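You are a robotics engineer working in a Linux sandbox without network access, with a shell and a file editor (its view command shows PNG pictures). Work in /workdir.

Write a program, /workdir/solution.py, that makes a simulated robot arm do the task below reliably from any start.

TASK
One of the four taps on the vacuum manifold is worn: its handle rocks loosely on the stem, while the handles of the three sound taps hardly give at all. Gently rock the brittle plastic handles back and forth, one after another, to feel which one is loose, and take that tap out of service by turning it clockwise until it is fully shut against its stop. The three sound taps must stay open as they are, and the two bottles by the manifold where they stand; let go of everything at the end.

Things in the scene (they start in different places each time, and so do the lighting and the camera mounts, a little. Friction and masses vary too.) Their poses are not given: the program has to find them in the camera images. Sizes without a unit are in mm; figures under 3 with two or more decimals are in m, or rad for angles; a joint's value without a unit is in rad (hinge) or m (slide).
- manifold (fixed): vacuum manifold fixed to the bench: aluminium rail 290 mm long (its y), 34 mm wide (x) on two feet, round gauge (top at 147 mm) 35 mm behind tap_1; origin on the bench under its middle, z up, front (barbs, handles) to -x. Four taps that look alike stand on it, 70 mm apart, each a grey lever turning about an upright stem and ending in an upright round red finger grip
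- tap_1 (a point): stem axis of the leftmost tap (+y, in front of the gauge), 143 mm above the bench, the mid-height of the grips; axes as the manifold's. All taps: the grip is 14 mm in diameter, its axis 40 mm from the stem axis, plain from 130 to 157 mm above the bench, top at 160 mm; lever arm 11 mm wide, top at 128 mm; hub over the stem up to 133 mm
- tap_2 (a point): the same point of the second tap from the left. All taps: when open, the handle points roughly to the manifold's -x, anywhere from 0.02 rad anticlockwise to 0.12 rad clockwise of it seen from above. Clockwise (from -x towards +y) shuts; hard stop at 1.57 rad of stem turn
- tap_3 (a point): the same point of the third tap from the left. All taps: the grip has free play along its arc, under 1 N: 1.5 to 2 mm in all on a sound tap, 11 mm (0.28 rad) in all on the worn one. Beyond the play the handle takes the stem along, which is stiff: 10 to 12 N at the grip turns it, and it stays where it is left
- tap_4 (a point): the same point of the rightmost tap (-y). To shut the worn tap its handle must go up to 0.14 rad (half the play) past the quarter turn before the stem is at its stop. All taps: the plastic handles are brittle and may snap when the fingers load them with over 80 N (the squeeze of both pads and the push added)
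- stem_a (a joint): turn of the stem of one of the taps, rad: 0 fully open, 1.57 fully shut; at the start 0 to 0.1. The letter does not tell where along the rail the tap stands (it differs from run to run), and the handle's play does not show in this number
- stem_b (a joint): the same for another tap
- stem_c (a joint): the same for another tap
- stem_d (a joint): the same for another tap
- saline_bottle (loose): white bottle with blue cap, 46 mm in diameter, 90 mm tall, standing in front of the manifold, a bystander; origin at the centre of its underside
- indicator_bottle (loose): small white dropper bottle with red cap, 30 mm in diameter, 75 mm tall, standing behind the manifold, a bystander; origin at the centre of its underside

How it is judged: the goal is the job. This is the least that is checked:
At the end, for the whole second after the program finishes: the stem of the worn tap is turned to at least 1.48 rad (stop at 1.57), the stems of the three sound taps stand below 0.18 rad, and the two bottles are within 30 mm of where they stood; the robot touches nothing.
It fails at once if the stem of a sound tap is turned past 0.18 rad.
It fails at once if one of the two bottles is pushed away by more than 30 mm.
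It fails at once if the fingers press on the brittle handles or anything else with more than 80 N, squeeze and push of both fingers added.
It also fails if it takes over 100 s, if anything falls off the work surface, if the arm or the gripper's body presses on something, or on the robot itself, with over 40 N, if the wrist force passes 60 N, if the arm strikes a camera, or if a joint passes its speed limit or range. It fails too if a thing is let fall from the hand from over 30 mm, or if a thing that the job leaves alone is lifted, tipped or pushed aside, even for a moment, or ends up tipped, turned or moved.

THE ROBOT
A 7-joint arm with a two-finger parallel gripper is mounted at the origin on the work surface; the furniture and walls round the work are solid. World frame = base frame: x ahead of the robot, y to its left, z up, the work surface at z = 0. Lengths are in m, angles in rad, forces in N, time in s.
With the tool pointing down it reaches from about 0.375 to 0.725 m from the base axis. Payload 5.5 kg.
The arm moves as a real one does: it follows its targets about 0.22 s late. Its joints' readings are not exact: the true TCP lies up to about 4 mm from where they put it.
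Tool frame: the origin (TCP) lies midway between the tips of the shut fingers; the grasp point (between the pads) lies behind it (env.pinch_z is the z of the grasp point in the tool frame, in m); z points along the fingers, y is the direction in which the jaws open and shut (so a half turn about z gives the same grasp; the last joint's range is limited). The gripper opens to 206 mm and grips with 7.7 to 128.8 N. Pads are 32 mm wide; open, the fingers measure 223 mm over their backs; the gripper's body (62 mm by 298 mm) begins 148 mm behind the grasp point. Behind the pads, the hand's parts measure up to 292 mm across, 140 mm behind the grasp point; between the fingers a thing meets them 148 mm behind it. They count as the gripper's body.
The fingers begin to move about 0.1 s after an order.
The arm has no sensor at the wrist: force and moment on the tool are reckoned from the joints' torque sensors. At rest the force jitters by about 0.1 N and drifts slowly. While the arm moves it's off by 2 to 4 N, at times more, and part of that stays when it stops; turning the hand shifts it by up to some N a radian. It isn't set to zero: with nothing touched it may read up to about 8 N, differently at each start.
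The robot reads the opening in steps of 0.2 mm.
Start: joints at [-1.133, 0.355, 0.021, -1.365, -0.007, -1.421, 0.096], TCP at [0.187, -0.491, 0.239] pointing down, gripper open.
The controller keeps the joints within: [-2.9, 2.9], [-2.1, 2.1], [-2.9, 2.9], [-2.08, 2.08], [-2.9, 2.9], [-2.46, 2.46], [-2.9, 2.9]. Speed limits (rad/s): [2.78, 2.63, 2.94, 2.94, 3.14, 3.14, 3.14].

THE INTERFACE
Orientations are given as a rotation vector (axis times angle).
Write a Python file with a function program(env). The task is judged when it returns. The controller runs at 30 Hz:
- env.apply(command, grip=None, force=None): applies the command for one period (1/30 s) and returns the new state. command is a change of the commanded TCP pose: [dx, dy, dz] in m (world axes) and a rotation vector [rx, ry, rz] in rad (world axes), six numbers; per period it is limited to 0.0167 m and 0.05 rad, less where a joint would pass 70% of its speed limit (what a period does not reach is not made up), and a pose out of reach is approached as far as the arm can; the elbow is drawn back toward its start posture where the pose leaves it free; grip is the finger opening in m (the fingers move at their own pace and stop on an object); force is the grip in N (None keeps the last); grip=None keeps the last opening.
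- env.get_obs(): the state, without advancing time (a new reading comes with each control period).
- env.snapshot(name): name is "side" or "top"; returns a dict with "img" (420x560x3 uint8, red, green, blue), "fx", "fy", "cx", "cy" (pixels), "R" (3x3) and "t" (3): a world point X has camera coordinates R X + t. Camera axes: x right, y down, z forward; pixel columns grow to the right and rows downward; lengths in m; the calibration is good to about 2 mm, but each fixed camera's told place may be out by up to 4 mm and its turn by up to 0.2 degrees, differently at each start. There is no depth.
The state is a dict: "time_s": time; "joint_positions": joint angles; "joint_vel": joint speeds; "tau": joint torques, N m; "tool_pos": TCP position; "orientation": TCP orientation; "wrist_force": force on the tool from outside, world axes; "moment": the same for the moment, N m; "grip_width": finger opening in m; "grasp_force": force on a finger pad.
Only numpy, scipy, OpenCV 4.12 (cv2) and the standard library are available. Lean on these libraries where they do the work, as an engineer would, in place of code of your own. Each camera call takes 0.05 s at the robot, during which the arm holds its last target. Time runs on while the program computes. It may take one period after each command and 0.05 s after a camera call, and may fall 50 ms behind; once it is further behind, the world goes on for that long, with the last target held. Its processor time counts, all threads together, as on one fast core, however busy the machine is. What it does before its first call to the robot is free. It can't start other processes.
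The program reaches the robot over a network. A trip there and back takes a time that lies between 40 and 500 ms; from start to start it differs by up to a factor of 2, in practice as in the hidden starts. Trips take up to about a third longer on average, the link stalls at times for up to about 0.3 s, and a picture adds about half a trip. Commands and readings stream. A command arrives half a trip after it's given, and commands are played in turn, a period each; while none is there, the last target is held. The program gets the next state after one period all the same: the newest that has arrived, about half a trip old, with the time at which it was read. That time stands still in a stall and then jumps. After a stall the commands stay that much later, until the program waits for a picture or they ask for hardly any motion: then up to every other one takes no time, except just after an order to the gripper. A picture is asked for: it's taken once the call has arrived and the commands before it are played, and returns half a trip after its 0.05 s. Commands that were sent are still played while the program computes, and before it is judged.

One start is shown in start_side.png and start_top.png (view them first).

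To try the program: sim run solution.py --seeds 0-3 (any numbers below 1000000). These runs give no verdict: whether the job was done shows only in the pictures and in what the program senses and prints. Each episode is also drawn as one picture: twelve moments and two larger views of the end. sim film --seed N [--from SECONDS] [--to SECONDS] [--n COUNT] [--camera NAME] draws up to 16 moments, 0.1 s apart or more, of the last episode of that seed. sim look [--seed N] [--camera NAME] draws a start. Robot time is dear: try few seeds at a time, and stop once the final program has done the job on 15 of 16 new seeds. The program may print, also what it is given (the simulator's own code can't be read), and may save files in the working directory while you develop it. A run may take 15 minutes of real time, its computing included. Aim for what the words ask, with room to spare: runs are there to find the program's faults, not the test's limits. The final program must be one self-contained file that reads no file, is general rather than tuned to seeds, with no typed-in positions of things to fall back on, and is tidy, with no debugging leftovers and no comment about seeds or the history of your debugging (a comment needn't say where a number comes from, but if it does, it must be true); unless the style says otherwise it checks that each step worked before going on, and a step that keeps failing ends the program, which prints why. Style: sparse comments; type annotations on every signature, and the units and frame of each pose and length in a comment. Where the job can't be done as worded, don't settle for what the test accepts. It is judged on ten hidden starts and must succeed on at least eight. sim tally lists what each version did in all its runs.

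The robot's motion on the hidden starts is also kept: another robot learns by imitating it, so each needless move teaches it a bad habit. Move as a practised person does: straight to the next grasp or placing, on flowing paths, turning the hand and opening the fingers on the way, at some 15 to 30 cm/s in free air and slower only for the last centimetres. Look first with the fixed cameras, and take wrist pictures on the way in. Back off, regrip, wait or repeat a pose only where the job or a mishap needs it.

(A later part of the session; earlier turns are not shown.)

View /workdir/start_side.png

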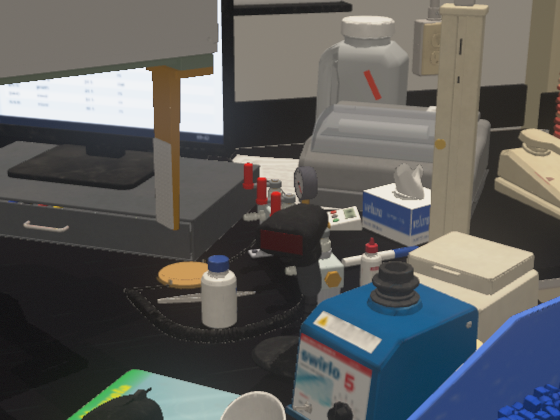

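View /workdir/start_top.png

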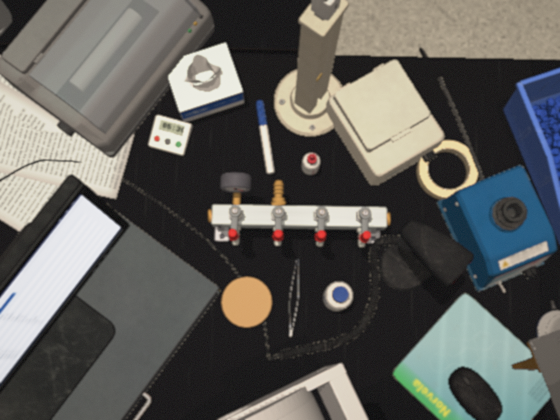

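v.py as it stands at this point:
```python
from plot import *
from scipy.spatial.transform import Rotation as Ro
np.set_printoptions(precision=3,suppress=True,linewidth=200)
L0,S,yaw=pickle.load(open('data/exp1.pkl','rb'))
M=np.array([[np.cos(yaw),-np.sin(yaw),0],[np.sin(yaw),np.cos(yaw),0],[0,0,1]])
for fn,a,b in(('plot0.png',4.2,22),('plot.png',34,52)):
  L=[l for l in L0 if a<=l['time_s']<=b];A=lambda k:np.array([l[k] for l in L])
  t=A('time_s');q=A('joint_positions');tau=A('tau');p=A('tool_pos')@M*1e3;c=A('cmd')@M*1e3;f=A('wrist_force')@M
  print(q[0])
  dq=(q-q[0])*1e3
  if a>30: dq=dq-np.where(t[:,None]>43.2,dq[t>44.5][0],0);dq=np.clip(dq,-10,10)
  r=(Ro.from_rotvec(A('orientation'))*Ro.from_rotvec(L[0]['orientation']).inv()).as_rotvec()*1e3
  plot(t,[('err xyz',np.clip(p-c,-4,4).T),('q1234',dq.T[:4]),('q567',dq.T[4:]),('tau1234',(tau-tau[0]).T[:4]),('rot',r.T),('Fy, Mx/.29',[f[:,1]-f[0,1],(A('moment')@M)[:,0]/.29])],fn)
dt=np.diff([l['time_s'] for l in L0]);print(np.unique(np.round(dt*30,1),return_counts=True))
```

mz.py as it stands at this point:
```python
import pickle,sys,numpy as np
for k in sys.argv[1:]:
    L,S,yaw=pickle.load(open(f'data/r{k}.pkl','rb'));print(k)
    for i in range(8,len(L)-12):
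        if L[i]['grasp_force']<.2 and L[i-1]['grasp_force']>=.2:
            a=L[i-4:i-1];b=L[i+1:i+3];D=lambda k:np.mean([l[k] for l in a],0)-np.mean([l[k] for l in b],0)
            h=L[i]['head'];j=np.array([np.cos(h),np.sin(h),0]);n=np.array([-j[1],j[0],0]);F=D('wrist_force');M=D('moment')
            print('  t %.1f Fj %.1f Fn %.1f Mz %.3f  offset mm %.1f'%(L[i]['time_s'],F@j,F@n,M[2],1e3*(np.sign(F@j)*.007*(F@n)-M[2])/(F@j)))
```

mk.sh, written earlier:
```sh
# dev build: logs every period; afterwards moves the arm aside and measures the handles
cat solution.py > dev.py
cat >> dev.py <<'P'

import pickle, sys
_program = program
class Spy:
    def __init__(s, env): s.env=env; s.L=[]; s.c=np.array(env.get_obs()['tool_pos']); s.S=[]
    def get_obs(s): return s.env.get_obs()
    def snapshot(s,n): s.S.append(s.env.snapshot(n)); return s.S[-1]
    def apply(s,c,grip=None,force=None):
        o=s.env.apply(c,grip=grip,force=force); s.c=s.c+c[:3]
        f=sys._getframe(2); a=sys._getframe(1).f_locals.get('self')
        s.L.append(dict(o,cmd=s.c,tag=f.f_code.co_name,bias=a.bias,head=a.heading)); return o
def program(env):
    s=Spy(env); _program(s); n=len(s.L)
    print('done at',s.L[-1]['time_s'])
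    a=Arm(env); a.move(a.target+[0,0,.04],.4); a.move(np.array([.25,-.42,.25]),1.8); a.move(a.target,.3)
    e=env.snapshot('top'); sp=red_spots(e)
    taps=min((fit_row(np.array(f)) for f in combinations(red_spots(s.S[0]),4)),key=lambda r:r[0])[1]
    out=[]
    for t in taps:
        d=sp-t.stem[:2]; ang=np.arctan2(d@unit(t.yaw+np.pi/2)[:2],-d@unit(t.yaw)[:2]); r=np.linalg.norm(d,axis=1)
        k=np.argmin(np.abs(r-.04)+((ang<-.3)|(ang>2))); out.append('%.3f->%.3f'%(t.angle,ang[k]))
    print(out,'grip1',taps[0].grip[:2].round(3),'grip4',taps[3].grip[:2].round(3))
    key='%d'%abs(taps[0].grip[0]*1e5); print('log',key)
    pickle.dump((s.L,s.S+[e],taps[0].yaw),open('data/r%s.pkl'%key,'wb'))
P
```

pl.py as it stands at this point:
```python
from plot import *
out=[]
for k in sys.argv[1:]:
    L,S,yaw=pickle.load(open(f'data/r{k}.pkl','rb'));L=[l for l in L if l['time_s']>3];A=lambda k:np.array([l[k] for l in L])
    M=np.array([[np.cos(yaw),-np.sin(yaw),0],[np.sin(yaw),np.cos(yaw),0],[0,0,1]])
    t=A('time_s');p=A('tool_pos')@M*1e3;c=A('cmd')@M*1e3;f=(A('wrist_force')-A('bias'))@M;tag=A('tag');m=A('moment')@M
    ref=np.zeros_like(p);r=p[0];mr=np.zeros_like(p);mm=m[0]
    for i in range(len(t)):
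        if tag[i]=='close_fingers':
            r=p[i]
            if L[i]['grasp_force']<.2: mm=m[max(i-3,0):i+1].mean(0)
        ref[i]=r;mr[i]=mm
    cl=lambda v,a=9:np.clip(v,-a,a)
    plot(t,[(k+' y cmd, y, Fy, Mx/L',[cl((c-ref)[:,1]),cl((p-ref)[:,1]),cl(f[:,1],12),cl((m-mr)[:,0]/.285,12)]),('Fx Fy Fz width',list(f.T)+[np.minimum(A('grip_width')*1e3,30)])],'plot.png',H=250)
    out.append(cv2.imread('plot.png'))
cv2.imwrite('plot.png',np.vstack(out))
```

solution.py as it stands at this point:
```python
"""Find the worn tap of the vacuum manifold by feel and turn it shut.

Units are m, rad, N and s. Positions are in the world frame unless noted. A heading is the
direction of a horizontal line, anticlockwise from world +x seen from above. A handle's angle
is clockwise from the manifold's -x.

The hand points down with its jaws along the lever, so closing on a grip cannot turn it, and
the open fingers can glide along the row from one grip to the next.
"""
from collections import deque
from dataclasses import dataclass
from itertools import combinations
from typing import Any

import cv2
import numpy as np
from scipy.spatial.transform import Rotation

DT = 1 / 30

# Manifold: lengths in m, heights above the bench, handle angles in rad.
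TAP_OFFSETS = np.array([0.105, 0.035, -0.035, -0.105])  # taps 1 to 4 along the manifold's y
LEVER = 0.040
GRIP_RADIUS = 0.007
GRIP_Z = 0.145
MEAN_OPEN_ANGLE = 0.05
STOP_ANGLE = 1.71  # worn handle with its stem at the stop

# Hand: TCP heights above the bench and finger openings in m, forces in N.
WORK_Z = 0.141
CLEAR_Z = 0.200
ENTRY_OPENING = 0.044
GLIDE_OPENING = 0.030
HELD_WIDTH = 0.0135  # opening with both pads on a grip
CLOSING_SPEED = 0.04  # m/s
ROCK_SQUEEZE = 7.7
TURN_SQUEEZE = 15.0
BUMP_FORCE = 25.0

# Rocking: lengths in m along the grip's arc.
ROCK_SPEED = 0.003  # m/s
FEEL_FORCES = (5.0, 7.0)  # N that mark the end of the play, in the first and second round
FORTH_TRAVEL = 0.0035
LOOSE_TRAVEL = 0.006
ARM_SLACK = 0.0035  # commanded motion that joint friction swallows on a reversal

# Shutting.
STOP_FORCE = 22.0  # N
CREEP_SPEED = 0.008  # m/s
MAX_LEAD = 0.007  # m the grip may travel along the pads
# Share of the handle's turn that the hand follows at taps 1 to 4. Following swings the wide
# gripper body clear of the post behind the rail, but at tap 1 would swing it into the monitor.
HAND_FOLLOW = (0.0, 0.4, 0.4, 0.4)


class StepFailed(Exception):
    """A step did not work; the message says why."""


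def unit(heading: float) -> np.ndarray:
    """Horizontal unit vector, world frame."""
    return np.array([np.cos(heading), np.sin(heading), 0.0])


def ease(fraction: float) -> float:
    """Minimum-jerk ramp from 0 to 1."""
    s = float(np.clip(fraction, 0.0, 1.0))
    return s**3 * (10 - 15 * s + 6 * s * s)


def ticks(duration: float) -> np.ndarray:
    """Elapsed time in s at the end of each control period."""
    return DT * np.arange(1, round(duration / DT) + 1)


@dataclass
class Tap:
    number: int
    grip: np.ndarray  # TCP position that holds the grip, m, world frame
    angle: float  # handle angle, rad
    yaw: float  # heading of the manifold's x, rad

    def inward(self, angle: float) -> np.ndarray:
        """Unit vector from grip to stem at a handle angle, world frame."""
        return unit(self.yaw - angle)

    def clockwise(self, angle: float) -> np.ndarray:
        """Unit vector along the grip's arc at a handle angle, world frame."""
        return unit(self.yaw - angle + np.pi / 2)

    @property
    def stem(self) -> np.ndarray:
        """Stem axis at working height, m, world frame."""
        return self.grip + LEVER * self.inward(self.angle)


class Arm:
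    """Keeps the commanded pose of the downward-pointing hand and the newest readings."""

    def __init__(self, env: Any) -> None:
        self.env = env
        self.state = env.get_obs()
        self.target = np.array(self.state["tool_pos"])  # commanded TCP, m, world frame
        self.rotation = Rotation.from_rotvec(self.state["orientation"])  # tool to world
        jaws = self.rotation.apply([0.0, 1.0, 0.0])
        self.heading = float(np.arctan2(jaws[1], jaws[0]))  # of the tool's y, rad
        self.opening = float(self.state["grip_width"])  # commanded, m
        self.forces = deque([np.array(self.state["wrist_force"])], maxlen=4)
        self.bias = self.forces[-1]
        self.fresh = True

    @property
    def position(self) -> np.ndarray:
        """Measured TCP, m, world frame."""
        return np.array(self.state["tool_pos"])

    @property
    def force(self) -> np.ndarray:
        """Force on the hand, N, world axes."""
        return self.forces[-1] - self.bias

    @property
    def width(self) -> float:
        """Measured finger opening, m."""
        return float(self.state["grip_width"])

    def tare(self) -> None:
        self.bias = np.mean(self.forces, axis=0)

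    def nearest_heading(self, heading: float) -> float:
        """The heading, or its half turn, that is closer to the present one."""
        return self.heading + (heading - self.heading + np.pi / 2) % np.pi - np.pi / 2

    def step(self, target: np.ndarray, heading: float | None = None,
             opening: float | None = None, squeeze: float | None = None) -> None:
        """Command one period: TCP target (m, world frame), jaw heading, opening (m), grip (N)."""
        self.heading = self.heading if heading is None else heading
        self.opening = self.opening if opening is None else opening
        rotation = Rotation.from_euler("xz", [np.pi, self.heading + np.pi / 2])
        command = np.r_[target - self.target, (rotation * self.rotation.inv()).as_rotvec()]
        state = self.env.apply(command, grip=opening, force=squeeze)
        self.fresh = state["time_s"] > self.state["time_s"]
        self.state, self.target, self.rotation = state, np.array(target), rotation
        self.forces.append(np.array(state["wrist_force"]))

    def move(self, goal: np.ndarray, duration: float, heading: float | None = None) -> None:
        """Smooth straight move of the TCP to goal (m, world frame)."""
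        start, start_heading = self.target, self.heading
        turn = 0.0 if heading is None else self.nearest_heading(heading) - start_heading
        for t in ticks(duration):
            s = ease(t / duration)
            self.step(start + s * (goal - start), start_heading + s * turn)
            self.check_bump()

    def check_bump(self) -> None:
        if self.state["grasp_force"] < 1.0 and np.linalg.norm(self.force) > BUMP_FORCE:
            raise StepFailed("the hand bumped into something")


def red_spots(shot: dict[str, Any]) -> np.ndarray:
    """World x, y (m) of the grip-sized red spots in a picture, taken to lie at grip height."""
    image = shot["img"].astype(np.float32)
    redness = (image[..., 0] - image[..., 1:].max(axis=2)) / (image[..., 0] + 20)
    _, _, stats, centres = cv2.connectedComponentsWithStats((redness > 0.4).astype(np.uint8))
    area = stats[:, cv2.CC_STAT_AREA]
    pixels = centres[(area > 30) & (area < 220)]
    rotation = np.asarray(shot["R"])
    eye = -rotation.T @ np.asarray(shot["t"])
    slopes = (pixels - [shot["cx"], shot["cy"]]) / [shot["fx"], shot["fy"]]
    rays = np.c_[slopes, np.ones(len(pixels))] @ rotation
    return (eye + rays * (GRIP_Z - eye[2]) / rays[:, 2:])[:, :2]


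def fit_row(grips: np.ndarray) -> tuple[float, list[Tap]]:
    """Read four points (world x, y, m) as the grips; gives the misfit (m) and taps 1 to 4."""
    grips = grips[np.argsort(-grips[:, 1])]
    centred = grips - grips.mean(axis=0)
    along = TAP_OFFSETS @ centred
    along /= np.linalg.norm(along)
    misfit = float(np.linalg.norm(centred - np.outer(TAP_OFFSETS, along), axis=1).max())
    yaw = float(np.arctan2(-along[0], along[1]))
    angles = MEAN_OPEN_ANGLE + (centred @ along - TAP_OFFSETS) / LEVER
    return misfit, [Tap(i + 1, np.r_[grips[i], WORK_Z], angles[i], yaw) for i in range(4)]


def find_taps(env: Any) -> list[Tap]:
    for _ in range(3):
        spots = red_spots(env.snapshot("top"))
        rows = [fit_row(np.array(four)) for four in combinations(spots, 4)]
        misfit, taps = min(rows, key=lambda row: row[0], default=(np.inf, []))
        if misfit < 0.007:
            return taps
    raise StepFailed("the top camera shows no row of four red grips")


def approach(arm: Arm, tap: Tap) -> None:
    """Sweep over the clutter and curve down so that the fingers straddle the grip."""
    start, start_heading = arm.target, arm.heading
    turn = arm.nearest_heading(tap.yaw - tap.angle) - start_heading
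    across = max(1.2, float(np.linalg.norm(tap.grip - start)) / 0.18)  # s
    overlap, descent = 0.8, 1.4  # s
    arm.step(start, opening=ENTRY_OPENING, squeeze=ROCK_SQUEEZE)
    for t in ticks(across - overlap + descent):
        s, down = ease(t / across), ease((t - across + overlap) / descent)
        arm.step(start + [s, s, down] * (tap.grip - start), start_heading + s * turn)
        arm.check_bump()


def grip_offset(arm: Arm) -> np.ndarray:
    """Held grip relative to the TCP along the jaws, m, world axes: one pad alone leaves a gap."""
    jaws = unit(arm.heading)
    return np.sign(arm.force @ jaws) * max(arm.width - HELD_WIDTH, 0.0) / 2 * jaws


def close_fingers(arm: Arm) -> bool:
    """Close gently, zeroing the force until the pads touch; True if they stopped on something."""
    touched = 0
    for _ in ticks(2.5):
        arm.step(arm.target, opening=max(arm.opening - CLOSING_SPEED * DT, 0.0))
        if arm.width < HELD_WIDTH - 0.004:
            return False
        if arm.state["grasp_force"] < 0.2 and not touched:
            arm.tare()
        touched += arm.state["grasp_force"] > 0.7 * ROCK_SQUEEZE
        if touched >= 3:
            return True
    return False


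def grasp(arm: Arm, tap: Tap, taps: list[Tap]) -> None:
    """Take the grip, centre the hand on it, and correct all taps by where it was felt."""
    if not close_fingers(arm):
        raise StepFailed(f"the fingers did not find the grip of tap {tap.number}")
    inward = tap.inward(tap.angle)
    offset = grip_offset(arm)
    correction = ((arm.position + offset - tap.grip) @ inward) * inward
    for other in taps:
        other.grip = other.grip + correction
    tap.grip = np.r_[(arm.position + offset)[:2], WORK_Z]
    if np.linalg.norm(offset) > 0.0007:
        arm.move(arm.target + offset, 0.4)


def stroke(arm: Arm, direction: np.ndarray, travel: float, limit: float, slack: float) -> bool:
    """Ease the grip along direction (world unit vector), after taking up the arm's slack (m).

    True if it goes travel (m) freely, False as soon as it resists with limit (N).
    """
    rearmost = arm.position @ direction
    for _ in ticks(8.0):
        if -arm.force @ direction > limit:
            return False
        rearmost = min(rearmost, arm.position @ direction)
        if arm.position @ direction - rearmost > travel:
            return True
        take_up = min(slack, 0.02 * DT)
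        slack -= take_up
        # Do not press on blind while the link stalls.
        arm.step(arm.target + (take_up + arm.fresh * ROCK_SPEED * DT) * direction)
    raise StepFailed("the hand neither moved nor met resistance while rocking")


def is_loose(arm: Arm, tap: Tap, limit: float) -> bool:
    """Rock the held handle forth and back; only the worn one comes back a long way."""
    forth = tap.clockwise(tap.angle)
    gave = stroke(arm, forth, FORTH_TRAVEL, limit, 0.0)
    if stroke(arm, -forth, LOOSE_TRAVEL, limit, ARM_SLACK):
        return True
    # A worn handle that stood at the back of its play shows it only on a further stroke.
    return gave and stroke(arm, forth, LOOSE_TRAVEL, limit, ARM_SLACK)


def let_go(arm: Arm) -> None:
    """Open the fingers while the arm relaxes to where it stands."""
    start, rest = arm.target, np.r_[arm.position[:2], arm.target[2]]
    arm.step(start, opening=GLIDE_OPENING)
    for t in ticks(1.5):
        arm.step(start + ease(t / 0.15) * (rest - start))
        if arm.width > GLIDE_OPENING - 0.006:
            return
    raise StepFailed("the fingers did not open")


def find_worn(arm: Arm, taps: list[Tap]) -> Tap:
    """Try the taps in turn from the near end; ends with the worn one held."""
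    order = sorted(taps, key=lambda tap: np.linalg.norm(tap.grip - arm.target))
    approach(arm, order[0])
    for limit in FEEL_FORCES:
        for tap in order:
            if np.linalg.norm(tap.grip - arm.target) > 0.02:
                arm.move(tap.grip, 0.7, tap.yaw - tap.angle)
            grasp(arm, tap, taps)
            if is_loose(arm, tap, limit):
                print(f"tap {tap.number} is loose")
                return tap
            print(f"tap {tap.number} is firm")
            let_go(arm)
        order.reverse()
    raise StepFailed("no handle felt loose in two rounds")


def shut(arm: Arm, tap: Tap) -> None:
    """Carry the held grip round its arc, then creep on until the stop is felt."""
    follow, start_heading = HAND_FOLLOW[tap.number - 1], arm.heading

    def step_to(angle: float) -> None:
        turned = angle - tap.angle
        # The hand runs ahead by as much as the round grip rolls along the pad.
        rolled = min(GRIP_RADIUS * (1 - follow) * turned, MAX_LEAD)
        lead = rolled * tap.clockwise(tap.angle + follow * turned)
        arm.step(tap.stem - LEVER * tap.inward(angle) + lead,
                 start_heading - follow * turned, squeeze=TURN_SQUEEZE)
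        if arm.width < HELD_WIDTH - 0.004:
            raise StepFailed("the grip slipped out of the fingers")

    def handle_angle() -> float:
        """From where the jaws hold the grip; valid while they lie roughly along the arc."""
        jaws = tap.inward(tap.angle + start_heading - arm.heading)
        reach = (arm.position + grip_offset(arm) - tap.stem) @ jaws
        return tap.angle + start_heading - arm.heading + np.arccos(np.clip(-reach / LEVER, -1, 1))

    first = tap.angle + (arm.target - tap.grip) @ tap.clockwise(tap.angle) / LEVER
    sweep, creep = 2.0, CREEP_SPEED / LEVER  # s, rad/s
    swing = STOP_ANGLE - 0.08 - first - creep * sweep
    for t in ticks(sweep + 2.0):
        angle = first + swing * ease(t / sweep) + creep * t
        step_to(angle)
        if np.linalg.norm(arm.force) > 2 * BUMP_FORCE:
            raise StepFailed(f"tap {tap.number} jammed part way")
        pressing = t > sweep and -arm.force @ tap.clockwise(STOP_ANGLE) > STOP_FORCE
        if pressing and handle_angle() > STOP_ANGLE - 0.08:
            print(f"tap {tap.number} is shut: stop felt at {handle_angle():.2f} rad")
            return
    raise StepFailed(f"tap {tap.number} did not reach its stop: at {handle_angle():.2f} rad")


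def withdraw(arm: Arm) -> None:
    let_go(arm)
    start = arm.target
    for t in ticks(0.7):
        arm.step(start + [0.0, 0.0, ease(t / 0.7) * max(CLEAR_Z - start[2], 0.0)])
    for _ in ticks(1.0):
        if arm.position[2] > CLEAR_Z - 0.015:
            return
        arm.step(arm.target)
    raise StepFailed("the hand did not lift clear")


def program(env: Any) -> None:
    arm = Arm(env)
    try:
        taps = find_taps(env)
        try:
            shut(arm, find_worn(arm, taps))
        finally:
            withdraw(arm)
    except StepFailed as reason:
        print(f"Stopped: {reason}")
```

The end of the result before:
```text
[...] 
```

```bash
cd /workdir; cat > v.py <<'E'
import pickle,cv2,numpy as np,glob
from solution import *
np.set_printoptions(precision=3,suppress=True)
sh=pickle.load(open('data/p2_22111.pkl','rb'))['top'];ref=sh['img'].copy()
def bp(s,uv,z):
    C=-s['R'].T@s['t'];r=s['R'].T@np.array([((uv[0]-1)/3-s['cx'])/s['fx'],((uv[1]-1)/3-s['cy'])/s['fy'],1]);return C+r*(z-C[2])/r[2]
print('post corner',bp(sh,(953,339),.02),bp(sh,(953,339),.03),bp(sh,(1000,115),.384),'left',bp(sh,(910,312),.02),'right',bp(sh,(985,295),.02))
sift=cv2.SIFT_create();g=lambda i:cv2.cvtColor(i,cv2.COLOR_RGB2GRAY)
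k0,d0=sift.detectAndCompute(g(ref),None);R=[]
for f in open('looks.txt').read().split()+[f'pics/look_{i}.png' for i in range(7,19)]:
    im=cv2.imread(f)[...,::-1].copy();k,d=sift.detectAndCompute(g(im),None)
    m=[a for a,b in cv2.BFMatcher().knnMatch(d,d0,2) if a.distance<.75*b.distance]
    H,_=cv2.findHomography(np.float32([k[a.queryIdx].pt for a in m]),np.float32([k0[a.trainIdx].pt for a in m]),cv2.RANSAC,2)
    sh['img']=cv2.warpPerspective(im,H,(560,420))
    e,t=min((fit_row(np.array(x)) for x in combinations(red_spots(sh),4)),key=lambda r:r[0])
    R.append(np.r_[t[0].stem[:2],t[2].stem[:2],t[3].stem[:2],t[0].yaw,np.mean([x.stem[:2] for x in t],0)])
R=np.array(R);print(R.min(0),R.max(0));print(R[np.argsort(-R[:,4])[:6]]);print(np.argsort(-R[:,4])[:6],np.argsort(-R[:,1])[:6]);print(R[np.argsort(-R[:,1])[:6]])
E
python3 v.py
```

```text
post corner [ 0.721 -0.156  0.02 ] [ 0.718 -0.155  0.03 ] [ 0.718 -0.155  0.384] left [ 0.738 -0.13   0.02 ] right [ 0.748 -0.175  0.02 ]
[ 0.497 -0.031  0.508 -0.17   0.5   -0.24  -0.12   0.507 -0.136] [ 0.562  0.046  0.552 -0.094  0.555 -0.164  0.096  0.552 -0.059]
[[ 0.545  0.007  0.552 -0.132  0.555 -0.202  0.049  0.55  -0.097]
 [ 0.543 -0.009  0.549 -0.149  0.553 -0.219  0.046  0.548 -0.114]
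 [ 0.539 -0.004  0.547 -0.143  0.552 -0.213  0.065  0.545 -0.108]
 [ 0.549 -0.005  0.55  -0.145  0.551 -0.215  0.009  0.55  -0.11 ]
 [ 0.55   0.007  0.551 -0.133  0.551 -0.203  0.003  0.551 -0.098]
 [ 0.555 -0.03   0.552 -0.17   0.55  -0.24  -0.021  0.552 -0.135]]
[34 45 50  1 33  6] [ 5 44 18 48 26 49]
[[ 0.538  0.046  0.536 -0.094  0.535 -0.164 -0.013  0.536 -0.059]
 [ 0.518  0.045  0.525 -0.095  0.528 -0.165  0.048  0.523 -0.06 ]
 [ 0.557  0.043  0.546 -0.096  0.541 -0.166 -0.076  0.549 -0.061]
 [ 0.527  0.043  0.516 -0.096  0.51  -0.166 -0.082  0.519 -0.061]
 [ 0.497  0.042  0.51  -0.097  0.516 -0.167  0.094  0.507 -0.062]
 [ 0.552  0.037  0.543 -0.102  0.539 -0.172 -0.065  0.545 -0.067]]
```

```bash
cd /workdir; cat solution.py > exp2.py; cat >> exp2.py <<'E'

def program(env):
    a=Arm(env);taps=find_taps(env)
    def probe(tap,d,name):
        p=tap.stem-LEVER*tap.inward(STOP_ANGLE)+.004*unit(tap.yaw+np.pi/2)
        a.move(p+[-.0,0,.07],2.2,tap.yaw-tap.angle);a.move(p,1.);a.move(p,.5);a.tare()
        for i in range(90):
            a.step(a.target+d*.0003)
            if np.linalg.norm(a.force)>7:break
        print(name,p.round(3),'free',i,((a.position-p)@d).round(4),a.force.round(1))
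        a.move(p,.5);a.move(p+[0,0,.07],.8)
    a.step(a.target,opening=.014)
    if taps[0].grip[1]>.03: probe(taps[0],np.array([0,1.,0]),'monitor')
    else: probe(taps[3],np.array([1.,0,0]),'post')
E
sim run exp2.py --seeds 134; sim run exp2.py --seeds 118
```

```text
seed 134: stopped at 4.57 s: the program stopped with an error, or used up its computing time (4.57 s)
  peaks (forces smoothed over 0.04 s; joint_speed as a share of its limit): {'wrist_N': 30.42, 'joint_speed': 0.37}
  printed:
    Traceback (most recent call last):
      File "/workdir/exp2.py", line 372, in program
        else: probe(taps[3],np.array([1.,0,0]),'post')
              ~~~~~^^^^^^^^^^^^^^^^^^^^^^^^^^^^^^^^^^^
      File "/workdir/exp2.py", line 369, in probe
        a.move(p,.5);a.move(p+[0,0,.07],.8)
        ~~~~~~^^^^^^
      File "/workdir/exp2.py", line 153, in move
        self.check_bump()
        ~~~~~~~~~~~~~~~^^
      File "/workdir/exp2.py", line 157, in check_bump
        raise StepFailed("the hand bumped into something")
    program.StepFailed: the hand bumped into something
    post [ 0.557 -0.167  0.141] free 16 0.0018 [-16.9   1.   -3.6]
seed 134 drawn, picture: /workdir/pics/film_9_134.png
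1 run
seed 118: ran (9.8 s)
  peaks (forces smoothed over 0.04 s; joint_speed as a share of its limit): {'wrist_N': 7.43, 'joint_speed': 0.51}
  printed:
    monitor [0.56  0.085 0.141] free 89 -0.0055 [-1.9 -1.   0.9]
seed 118 drawn, picture: /workdir/pics/film_10_118.png
1 run
```

```bash
cd /workdir; sed -i 's/\[-.0,0,.07\],2.2/[-.0,0,.07],3.2/' exp2.py; sim run exp2.py --seeds 118
```

View /workdir/pics/film_9_134.png

```text
seed 118: stopped at 7.38 s: the program stopped with an error, or used up its computing time (7.38 s)
  peaks (forces smoothed over 0.04 s; joint_speed as a share of its limit): {'wrist_N': 20.89, 'joint_speed': 0.39}
  printed:
    Traceback (most recent call last):
      File "/workdir/exp2.py", line 371, in program
        if taps[0].grip[1]>.03: probe(taps[0],np.array([0,1.,0]),'monitor')
                                ~~~~~^^^^^^^^^^^^^^^^^^^^^^^^^^^^^^^^^^^^^^
      File "/workdir/exp2.py", line 369, in probe
        a.move(p,.5);a.move(p+[0,0,.07],.8)
        ~~~~~~^^^^^^
      File "/workdir/exp2.py", line 153, in move
        self.check_bump()
        ~~~~~~~~~~~~~~~^^
      File "/workdir/exp2.py", line 157, in check_bump
        raise StepFailed("the hand bumped into something")
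    program.StepFailed: the hand bumped into something
    monitor [0.56  0.085 0.141] free 63 0.0151 [ 0.6 -9.4  1. ]
seed 118 drawn, picture: /workdir/pics/film_11_118.png
1 run
```

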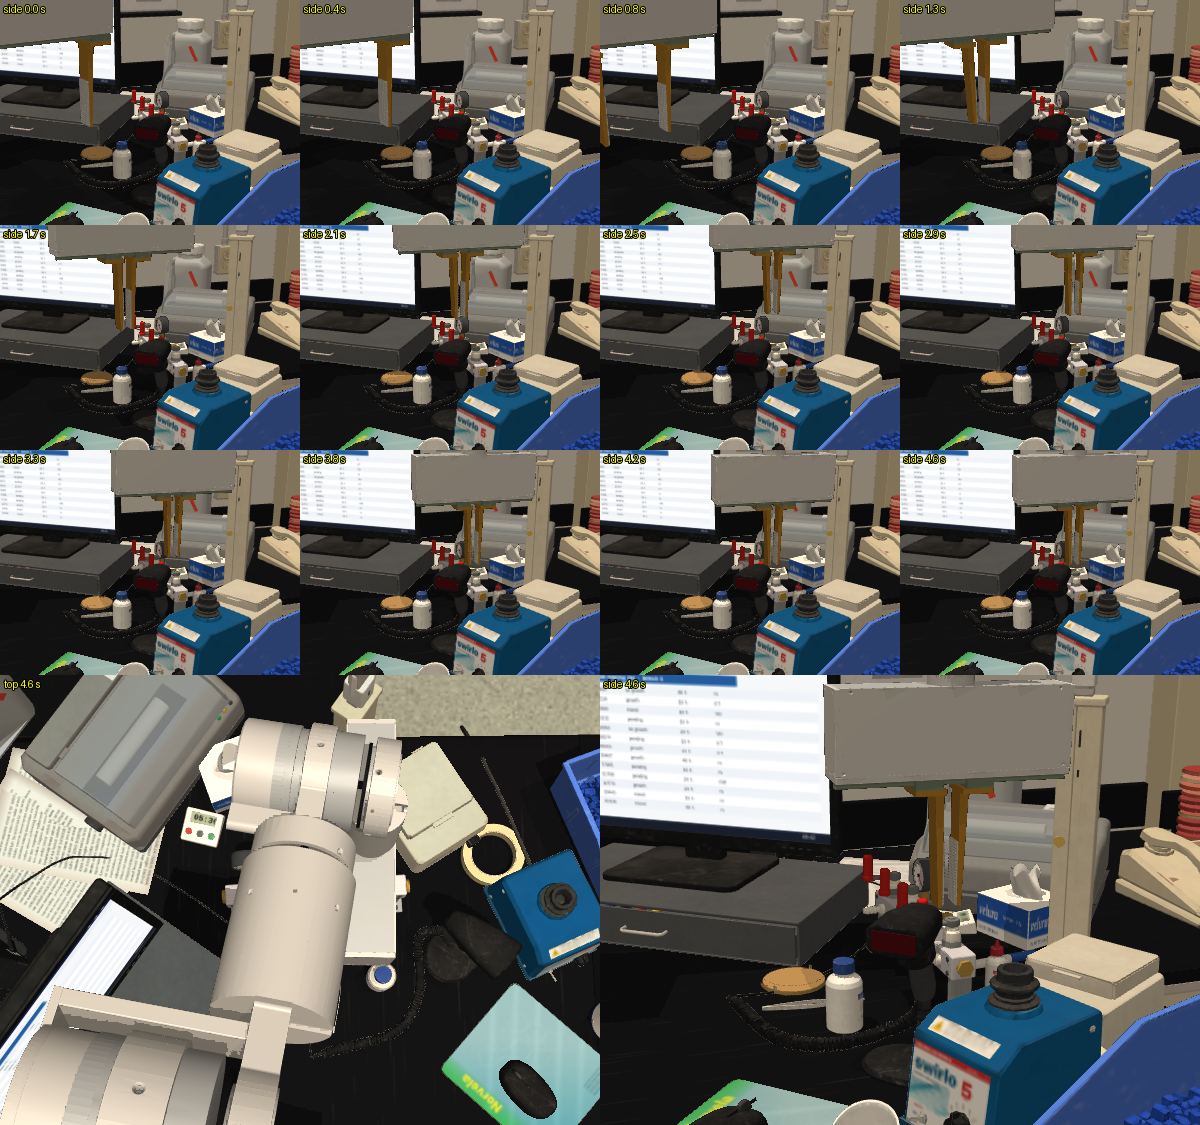

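```bash
cd /workdir; python3 - <<'E'
s=open('solution.py').read()
def rep(a,b):
    global s
    assert a in s,a
    s=s.replace(a,b)
i=s.index("# Share of the handle's");j=s.index("\n\nclass StepFailed")
s=s[:i]+'''# Tilt of the hand at the end of the turn, a rotation vector in the manifold's axes. It keeps
# the wide gripper body off the post behind the rail and the monitor beside tap 1.
END_LEAN = np.array([0.05, -0.09, 0.0])
'''+s[j:]
rep('''MAX_LEAD = 0.007  # m the grip may travel along the pads
''','''MAX_LEAD = 0.007  # m the grip may roll along the pads; it starts half of this off centre
''')
rep('''        self.opening = float(self.state["grip_width"])''','''        self.lean = np.zeros(3)  # tilt from straight down, rotation vector, world axes
        self.opening = float(self.state["grip_width"])''')
rep('''        rotation = Rotation.from_euler("xz", [np.pi, self.heading + np.pi / 2])
''','''        upright = Rotation.from_euler("xz", [np.pi, self.heading + np.pi / 2])
        rotation = Rotation.from_rotvec(self.lean) * upright
''')
rep('''    return misfit, [Tap(i + 1, np.r_[grips[i], WORK_Z], angles[i], yaw) for i in range(4)]''',
'''    holds = grips - MAX_LEAD / 2 * along
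    return misfit, [Tap(i + 1, np.r_[holds[i], WORK_Z], angles[i], yaw) for i in range(4)]''')
rep("misfit < 0.007","misfit < 0.010")
rep('''        """Stem axis at working height, m, world frame."""''','''        """Centre of the arc on which the TCP carries the grip, m, world frame."""''')
rep('''    if not close_fingers(arm):
        raise StepFailed(f"the fingers did not find the grip of tap {tap.number}")
    inward = tap.inward(tap.angle)
    offset = grip_offset(arm)
    correction = ((arm.position + offset - tap.grip) @ inward) * inward
''','''    inward, sideways = tap.inward(tap.angle), tap.clockwise(tap.angle)
    for shift in (0.0, 0.015, -0.015):  # m along the arc
        if shift:
            let_go(arm)
            arm.move(tap.grip + shift * sideways, 0.6)
        if close_fingers(arm):
            break
    else:
        raise StepFailed(f"the fingers did not find the grip of tap {tap.number}")
    offset = grip_offset(arm)
    correction = ((arm.position + offset - tap.grip) @ inward) * inward + shift * sideways
''')
i=s.index("    follow, start_heading = HAND");j=s.index("def withdraw")
s=s[:i]+'''    jaws, sideways = tap.inward(tap.angle), tap.clockwise(tap.angle)
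    lean = Rotation.from_euler("z", tap.yaw).apply(END_LEAN)
    first = tap.angle + (arm.target - tap.grip) @ sideways / LEVER
    nearly_shut = STOP_ANGLE - 0.08
    sweep, creep = 2.0, CREEP_SPEED / LEVER  # s, rad/s
    swing = nearly_shut - first - creep * sweep
    for t in ticks(sweep + 2.0):
        angle = first + swing * ease(t / sweep) + creep * t
        # The hand runs ahead by as much as the round grip rolls along the pad.
        lead = min(GRIP_RADIUS * (angle - tap.angle), MAX_LEAD) * sideways
        arm.lean = ease(t / sweep) * lean
        arm.step(tap.stem - LEVER * tap.inward(angle) + lead, squeeze=TURN_SQUEEZE)
        if arm.width < HELD_WIDTH - 0.004:
            raise StepFailed(f"the grip of tap {tap.number} slipped out of the fingers")
        if np.linalg.norm(arm.force) > JAM_FORCE:
            raise StepFailed(f"tap {tap.number} jammed")
        carried = (arm.position + grip_offset(arm) - tap.grip) @ jaws
        reached = tap.angle + np.arccos(np.clip(1 - carried / LEVER, -1.0, 1.0))
        if t > sweep and reached > nearly_shut and -arm.force @ jaws > STOP_FORCE:
            print(f"tap {tap.number} is shut: stop felt at a handle angle of {reached:.2f} rad")
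            return
    raise StepFailed(f"no stop felt on tap {tap.number}; its handle is at {reached:.2f} rad")


'''+s[j:]
rep("STOP_FORCE = 22.0  # N\n","STOP_FORCE = 23.0  # N\nJAM_FORCE = 50.0  # N\n")
open('solution.py','w').write(s)
E
sh mk.sh; sim run dev.py --seeds 3-5;  sim run dev.py --seeds 134; sim run dev.py --seeds 118
```

```text
seed 3: ran (54.98 s)
  peaks (forces smoothed over 0.04 s; joint_speed as a share of its limit): {'wrist_N': 35.8, 'joint_speed': 0.32}
  printed:
    tap 4 is firm
    tap 3 is firm
    tap 2 is firm
    tap 1 is firm
    tap 1 is firm
    tap 2 is firm
    tap 3 is firm
    tap 4 is loose
    Stopped: no stop felt on tap 4; its handle is at 1.76 rad
    done at 50.9083
    ['0.077->0.142', '0.071->0.125', '0.021->0.083', '0.030->1.739'] grip1 [ 0.467 -0.02 ] grip4 [ 0.468 -0.232]
    log 46650
seed 4: ran (18.57 s)
  peaks (forces smoothed over 0.04 s; joint_speed as a share of its limit): {'wrist_N': 34.38, 'joint_speed': 0.34}
  printed:
    tap 4 is loose
    Stopped: no stop felt on tap 4; its handle is at 1.76 rad
    done at 14.4917
    ['-0.021->0.064', '0.098->0.184', '0.031->0.116', '0.092->1.733'] grip1 [0.513 0.007] grip4 [ 0.491 -0.197]
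    log 51326
seed 5: ran (34.13 s)
  peaks (forces smoothed over 0.04 s; joint_speed as a share of its limit): {'wrist_N': 36.41, 'joint_speed': 0.39}
  printed:
    tap 4 is firm
    tap 3 is firm
    tap 2 is firm
    tap 1 is loose
    tap 1 is shut: stop felt at a handle angle of 1.76 rad
    done at 29.9917
    ['0.054->1.701', '-0.010->0.072', '0.044->0.090', '0.112->0.155'] grip1 [0.506 0.03 ] grip4 [ 0.493 -0.177]
    log 50557
seed 3 drawn, picture: /workdir/pics/film_14_3.png
seed 4 drawn, picture: /workdir/pics/film_14_4.png
seed 5 drawn, picture: /workdir/pics/film_14_5.png
3 run
seed 134: ran (17.52 s)
  peaks (forces smoothed over 0.04 s; joint_speed as a share of its limit): {'wrist_N': 39.27, 'joint_speed': 0.31}
  printed:
    tap 4 is loose
    Stopped: no stop felt on tap 4; its handle is at 1.75 rad
    done at 13.45
    ['0.065->0.154', '0.028->0.115', '0.035->0.124', '0.072->1.729'] grip1 [ 0.503 -0.005] grip4 [ 0.514 -0.214]
    log 50275
seed 134 drawn, picture: /workdir/pics/film_15_134.png
1 run
seed 118: ran (22.78 s)
  peaks (forces smoothed over 0.04 s; joint_speed as a share of its limit): {'wrist_N': 39.72, 'joint_speed': 0.35}
  printed:
    tap 4 is firm
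    tap 3 is loose
    tap 3 is shut: stop felt at a handle angle of 1.76 rad
    done at 18.7333
    ['0.032->0.119', '0.061->0.148', '0.090->1.746', '0.017->0.101'] grip1 [0.511 0.043] grip4 [ 0.495 -0.167]
    log 51103
seed 118 drawn, picture: /workdir/pics/film_16_118.png
1 run
```

```bash
cd /workdir; sed -i 's/d=sp-t.stem\[:2\];/d=sp-t.stem[:2]-MAX_LEAD\/2*unit(t.yaw+np.pi\/2)[:2];/' mk.sh; sed -i "s/if l\['time_s'\]>3\]/if 3<l['time_s']<31]/" pl.py; python3 pl.py 46650 51326 50557 ; python3 mz.py 46650 51326 50557 50275 51103
```

View /workdir/plot.png

```text
46650
  t 9.9 Fj -13.5 Fn 8.9 Mz -0.139  offset mm -5.7
  t 14.4 Fj 13.9 Fn -6.4 Mz 0.054  offset mm -7.0
  t 20.3 Fj 10.0 Fn -8.0 Mz 0.070  offset mm -12.6
  t 23.4 Fj -6.9 Fn -7.1 Mz -0.016  offset mm -9.5
  t 27.8 Fj 2.5 Fn -10.9 Mz 0.011  offset mm -35.1
  t 32.9 Fj 8.6 Fn -9.0 Mz 0.000  offset mm -7.3
  t 39.8 Fj -2.9 Fn -12.4 Mz -0.011  offset mm -33.6
  t 49.9 Fj 32.1 Fn -7.3 Mz 0.620  offset mm -20.9
51326
  t 13.6 Fj 26.2 Fn -17.4 Mz 0.606  offset mm -27.8
50557
  t 7.8 Fj -5.3 Fn -7.0 Mz 0.060  offset mm 1.9
  t 13.6 Fj 8.3 Fn -7.9 Mz 0.071  offset mm -15.2
  t 19.7 Fj 9.5 Fn -6.7 Mz 0.043  offset mm -9.5
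  t 29.1 Fj 28.9 Fn -14.5 Mz 0.553  offset mm -22.6
50275
  t 12.5 Fj 26.1 Fn -17.9 Mz 0.770  offset mm -34.4
51103
  t 7.8 Fj -5.7 Fn -6.6 Mz 0.150  offset mm 18.2
  t 17.8 Fj 30.9 Fn -20.5 Mz 0.677  offset mm -26.6
```

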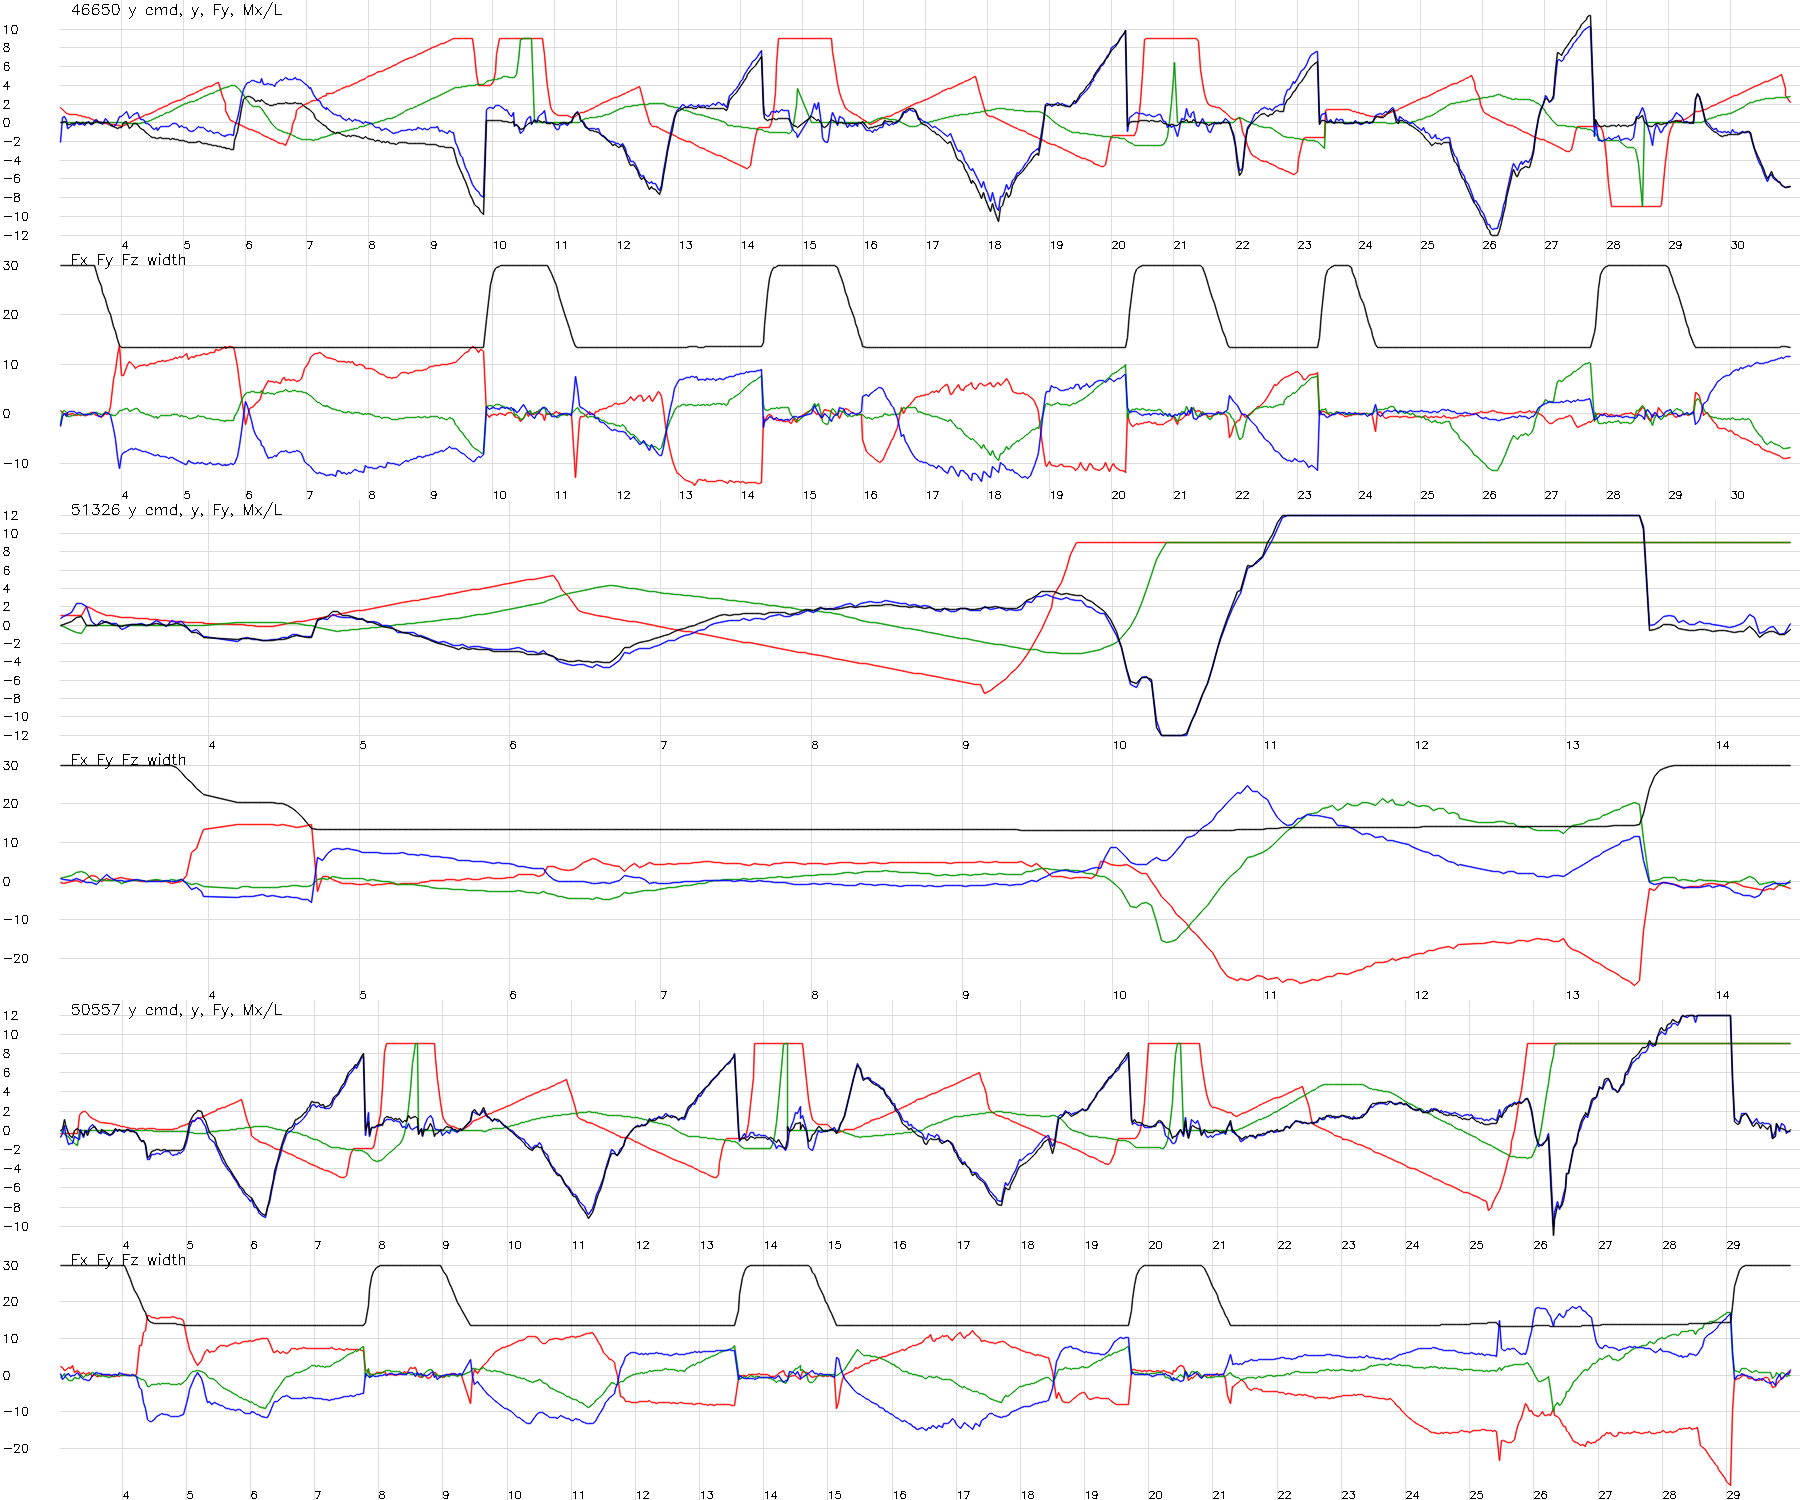

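```bash
cd /workdir; cat > res.py <<'E'
import pickle,glob,numpy as np
R=[]
for f in glob.glob('data/r*.pkl'):
    L,S,yaw=pickle.load(open(f,'rb'));t0=None
    for i,l in enumerate(L[:-8]):
        if l['tag']=='close_fingers' and l['grasp_force']<.2: t0=i
        if i and l['grasp_force']<.2 and L[i-1]['grasp_force']>=.2 and t0 and not any(x['tag'] in('shut','step_to') for x in L[t0:i]):
            D=lambda k:np.mean([x[k] for x in L[i+1:i+3]],0)-np.mean([x[k] for x in L[t0-3:t0+1]],0)
            R.append((D('wrist_force')[1],D('moment')[0]/.285))
R=np.array(R);print(R.round(1).T,R.std(0),abs(R).max(0))
E
python3 res.py
python3 - <<'E'
s=open('/workdir/solution.py').read()
def rep(a,b):
    global s
    assert a in s,a
    s=s.replace(a,b)
rep('''FEEL_FORCES = (5.0, 7.0)''','''FEEL_FORCES = (6.3, 7.5)''')
rep('''LOOSE_TRAVEL = 0.006
''','''FIRM_TRAVEL = 0.005
LOOSE_TRAVEL = 0.007
''')
rep('''CREEP_SPEED = 0.008  # m/s
MAX_LEAD = 0.007  # m the grip may roll along the pads; it starts half of this off centre
''','''CREEP_SPEED = 0.008  # m/s
HOLD_OFFSET = 0.0045  # m off the middle of the pads, as the grip rolls along them in the turn
''')
rep("MAX_LEAD / 2 * along","HOLD_OFFSET * along")
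i=s.index("def stroke");j=s.index("def let_go")
s=s[:i]+'''def stroke(arm: Arm, direction: np.ndarray, length: float, limit: float, slack: float) -> float:
    """Ease the grip along direction (world unit vector), after taking up the arm's slack (m).

    Ends after length (m) or when the grip resists with limit (N); gives the travel made (m).
    """
    rearmost = arm.position @ direction
    for _ in ticks(10.0):
        rearmost = min(rearmost, arm.position @ direction)
        travel, resistance = arm.position @ direction - rearmost, -arm.force @ direction
        if travel >= length or resistance > limit:
            return float(travel)
        take_up = min(slack, 0.02 * DT)
        slack -= take_up
        # Slow down as the handle resists, and do not press on blind while the link stalls.
        speed = ROCK_SPEED * np.clip((limit + 1.0 - resistance) / 4.0, 0.0, 1.0) * arm.fresh
        arm.step(arm.target + (take_up + speed * DT) * direction)
    raise StepFailed("the hand neither moved nor met resistance while rocking")


def is_loose(arm: Arm, tap: Tap, limit: float) -> bool:
    """Rock the held handle forth and back, and once more if that leaves doubt."""
    forth = tap.clockwise(tap.angle)
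    gave = stroke(arm, forth, FORTH_TRAVEL, limit, 0.0) >= FORTH_TRAVEL
    for direction in (-forth, forth, -forth):
        travel = stroke(arm, direction, LOOSE_TRAVEL, limit, ARM_SLACK)
        if travel >= LOOSE_TRAVEL:
            return True
        if travel < FIRM_TRAVEL and not gave:
            break
    return False


'''+s[j:]
i=s.index("    nearly_shut = STOP");j=s.index("        if arm.width < HELD_WIDTH - 0.004:\n            raise")
s=s[:i]+'''    sweep, creep = 2.0, CREEP_SPEED / LEVER  # s, rad/s
    swing = STOP_ANGLE - first - creep * sweep
    for t in ticks(sweep + 3.0):
        angle = min(first + swing * ease(t / sweep) + creep * t, STOP_ANGLE)
        # The hand runs ahead by as much as the round grip rolls along the pad.
        lead = GRIP_RADIUS * (angle - tap.angle) * sideways
        press = CREEP_SPEED * max(t - sweep, 0.0) * jaws
        arm.lean = ease(t / sweep) * lean
        arm.step(tap.stem - LEVER * tap.inward(angle) + lead + press, squeeze=TURN_SQUEEZE)
'''+s[j:]
rep("if t > sweep and reached > nearly_shut and","if t > sweep and reached > STOP_ANGLE - 0.04 and")
open('/workdir/solution.py','w').write(s)
E
sed -i 's/MAX_LEAD\/2/HOLD_OFFSET/' mk.sh
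```

```text
[[ 0.6 -0.9  0.6  0.1 -0.1 -0.3  1.6  0.7  0.7  0.9 -0.8 -0.3 -1.3]
 [ 0.2 -0.9  0.9 -0.1 -0.1  0.2  0.2  0.3  0.1  0.2  0.  -0.1 -0.6]] [0.802995   0.40472869] [1.62600581 0.86609609]
```

```bash
cd /workdir; python3 - <<'E'
s=open('/workdir/solution.py').read()
def rep(a,b):
    global s
    assert a in s,a
    s=s.replace(a,b)
rep('''BUMP_FORCE = 25.0
''','''BUMP_FORCE = 25.0
MOMENT_ARM = 0.285  # m from a held grip up to the point about which the moment is reported
''')
rep('''        self.forces = deque([np.array(self.state["wrist_force"])], maxlen=4)
        self.bias = self.forces[-1]
''','''        self.loads = deque([np.r_[self.state["wrist_force"], self.state["moment"]]], maxlen=4)
        self.bias = self.loads[-1]
''')
rep('''        return self.forces[-1] - self.bias
''','''        return (self.loads[-1] - self.bias)[:3]

    @property
    def tip_force(self) -> np.ndarray:
        """Horizontal force at the fingertips, N, world axes; the moment gives it more exactly."""
        return np.cross([0.0, 0.0, 1.0], (self.loads[-1] - self.bias)[3:]) / MOMENT_ARM
''')
rep("np.mean(self.forces,","np.mean(self.loads,")
rep('''self.forces.append(np.array(state["wrist_force"]))''','''self.loads.append(np.r_[state["wrist_force"], state["moment"]])''')
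rep("- rearmost, -arm.force @ direction","- rearmost, -arm.tip_force @ direction")
open('/workdir/solution.py','w').write(s)
E
python3 -c "
import numpy as np
F=np.array([1.,2,0]);M=np.cross([0,0,-.285],F);print(np.cross([0,0,1.],M)/.285)"
sed -i 's/bias=a.bias/bias=a.bias[:3]/' mk.sh; sh mk.sh; sim run dev.py --seeds 3-6
```

```text
[ 1.  2. -0.]
seed 3: ran (16.54 s)
  peaks (forces smoothed over 0.04 s; joint_speed as a share of its limit): {'wrist_N': 31.67, 'joint_speed': 0.32}
  printed:
    tap 4 is loose
    tap 4 is shut: stop felt at a handle angle of 1.77 rad
    done at 12.3333
    ['0.077->0.077', '0.071->0.068', '0.021->0.023', '0.030->1.753'] grip1 [ 0.467 -0.021] grip4 [ 0.468 -0.233]
    log 46651
seed 4: ran (18.6 s)
  peaks (forces smoothed over 0.04 s; joint_speed as a share of its limit): {'wrist_N': 31.79, 'joint_speed': 0.34}
  printed:
    tap 4 is loose
    tap 4 is shut: stop felt at a handle angle of 1.77 rad
    done at 14.525
    ['-0.021->-0.024', '0.098->0.098', '0.031->0.025', '0.092->1.747'] grip1 [0.513 0.006] grip4 [ 0.491 -0.198]
    log 51315
seed 5: ran (33.92 s)
  peaks (forces smoothed over 0.04 s; joint_speed as a share of its limit): {'wrist_N': 32.39, 'joint_speed': 0.39}
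  printed:
    tap 4 is firm
    tap 3 is firm
    tap 2 is firm
    tap 1 is loose
    tap 1 is shut: stop felt at a handle angle of 1.76 rad
    done at 29.7833
    ['0.054->1.712', '-0.010->-0.014', '0.044->0.007', '0.112->0.070'] grip1 [0.506 0.029] grip4 [ 0.493 -0.178]
    log 50551
seed 6: ran (18.6 s)
  peaks (forces smoothed over 0.04 s; joint_speed as a share of its limit): {'wrist_N': 36.01, 'joint_speed': 0.34}
  printed:
    tap 4 is loose
    tap 4 is shut: stop felt at a handle angle of 1.76 rad
    done at 14.2417
    ['-0.007->-0.005', '0.052->0.048', '0.069->0.069', '0.086->1.759'] grip1 [ 0.493 -0.012] grip4 [ 0.486 -0.218]
    log 49305
seed 3 drawn, picture: /workdir/pics/film_20_3.png
seed 4 drawn, picture: /workdir/pics/film_20_4.png
seed 5 drawn, picture: /workdir/pics/film_20_5.png
seed 6 drawn, picture: /workdir/pics/film_20_6.png
4 run
```

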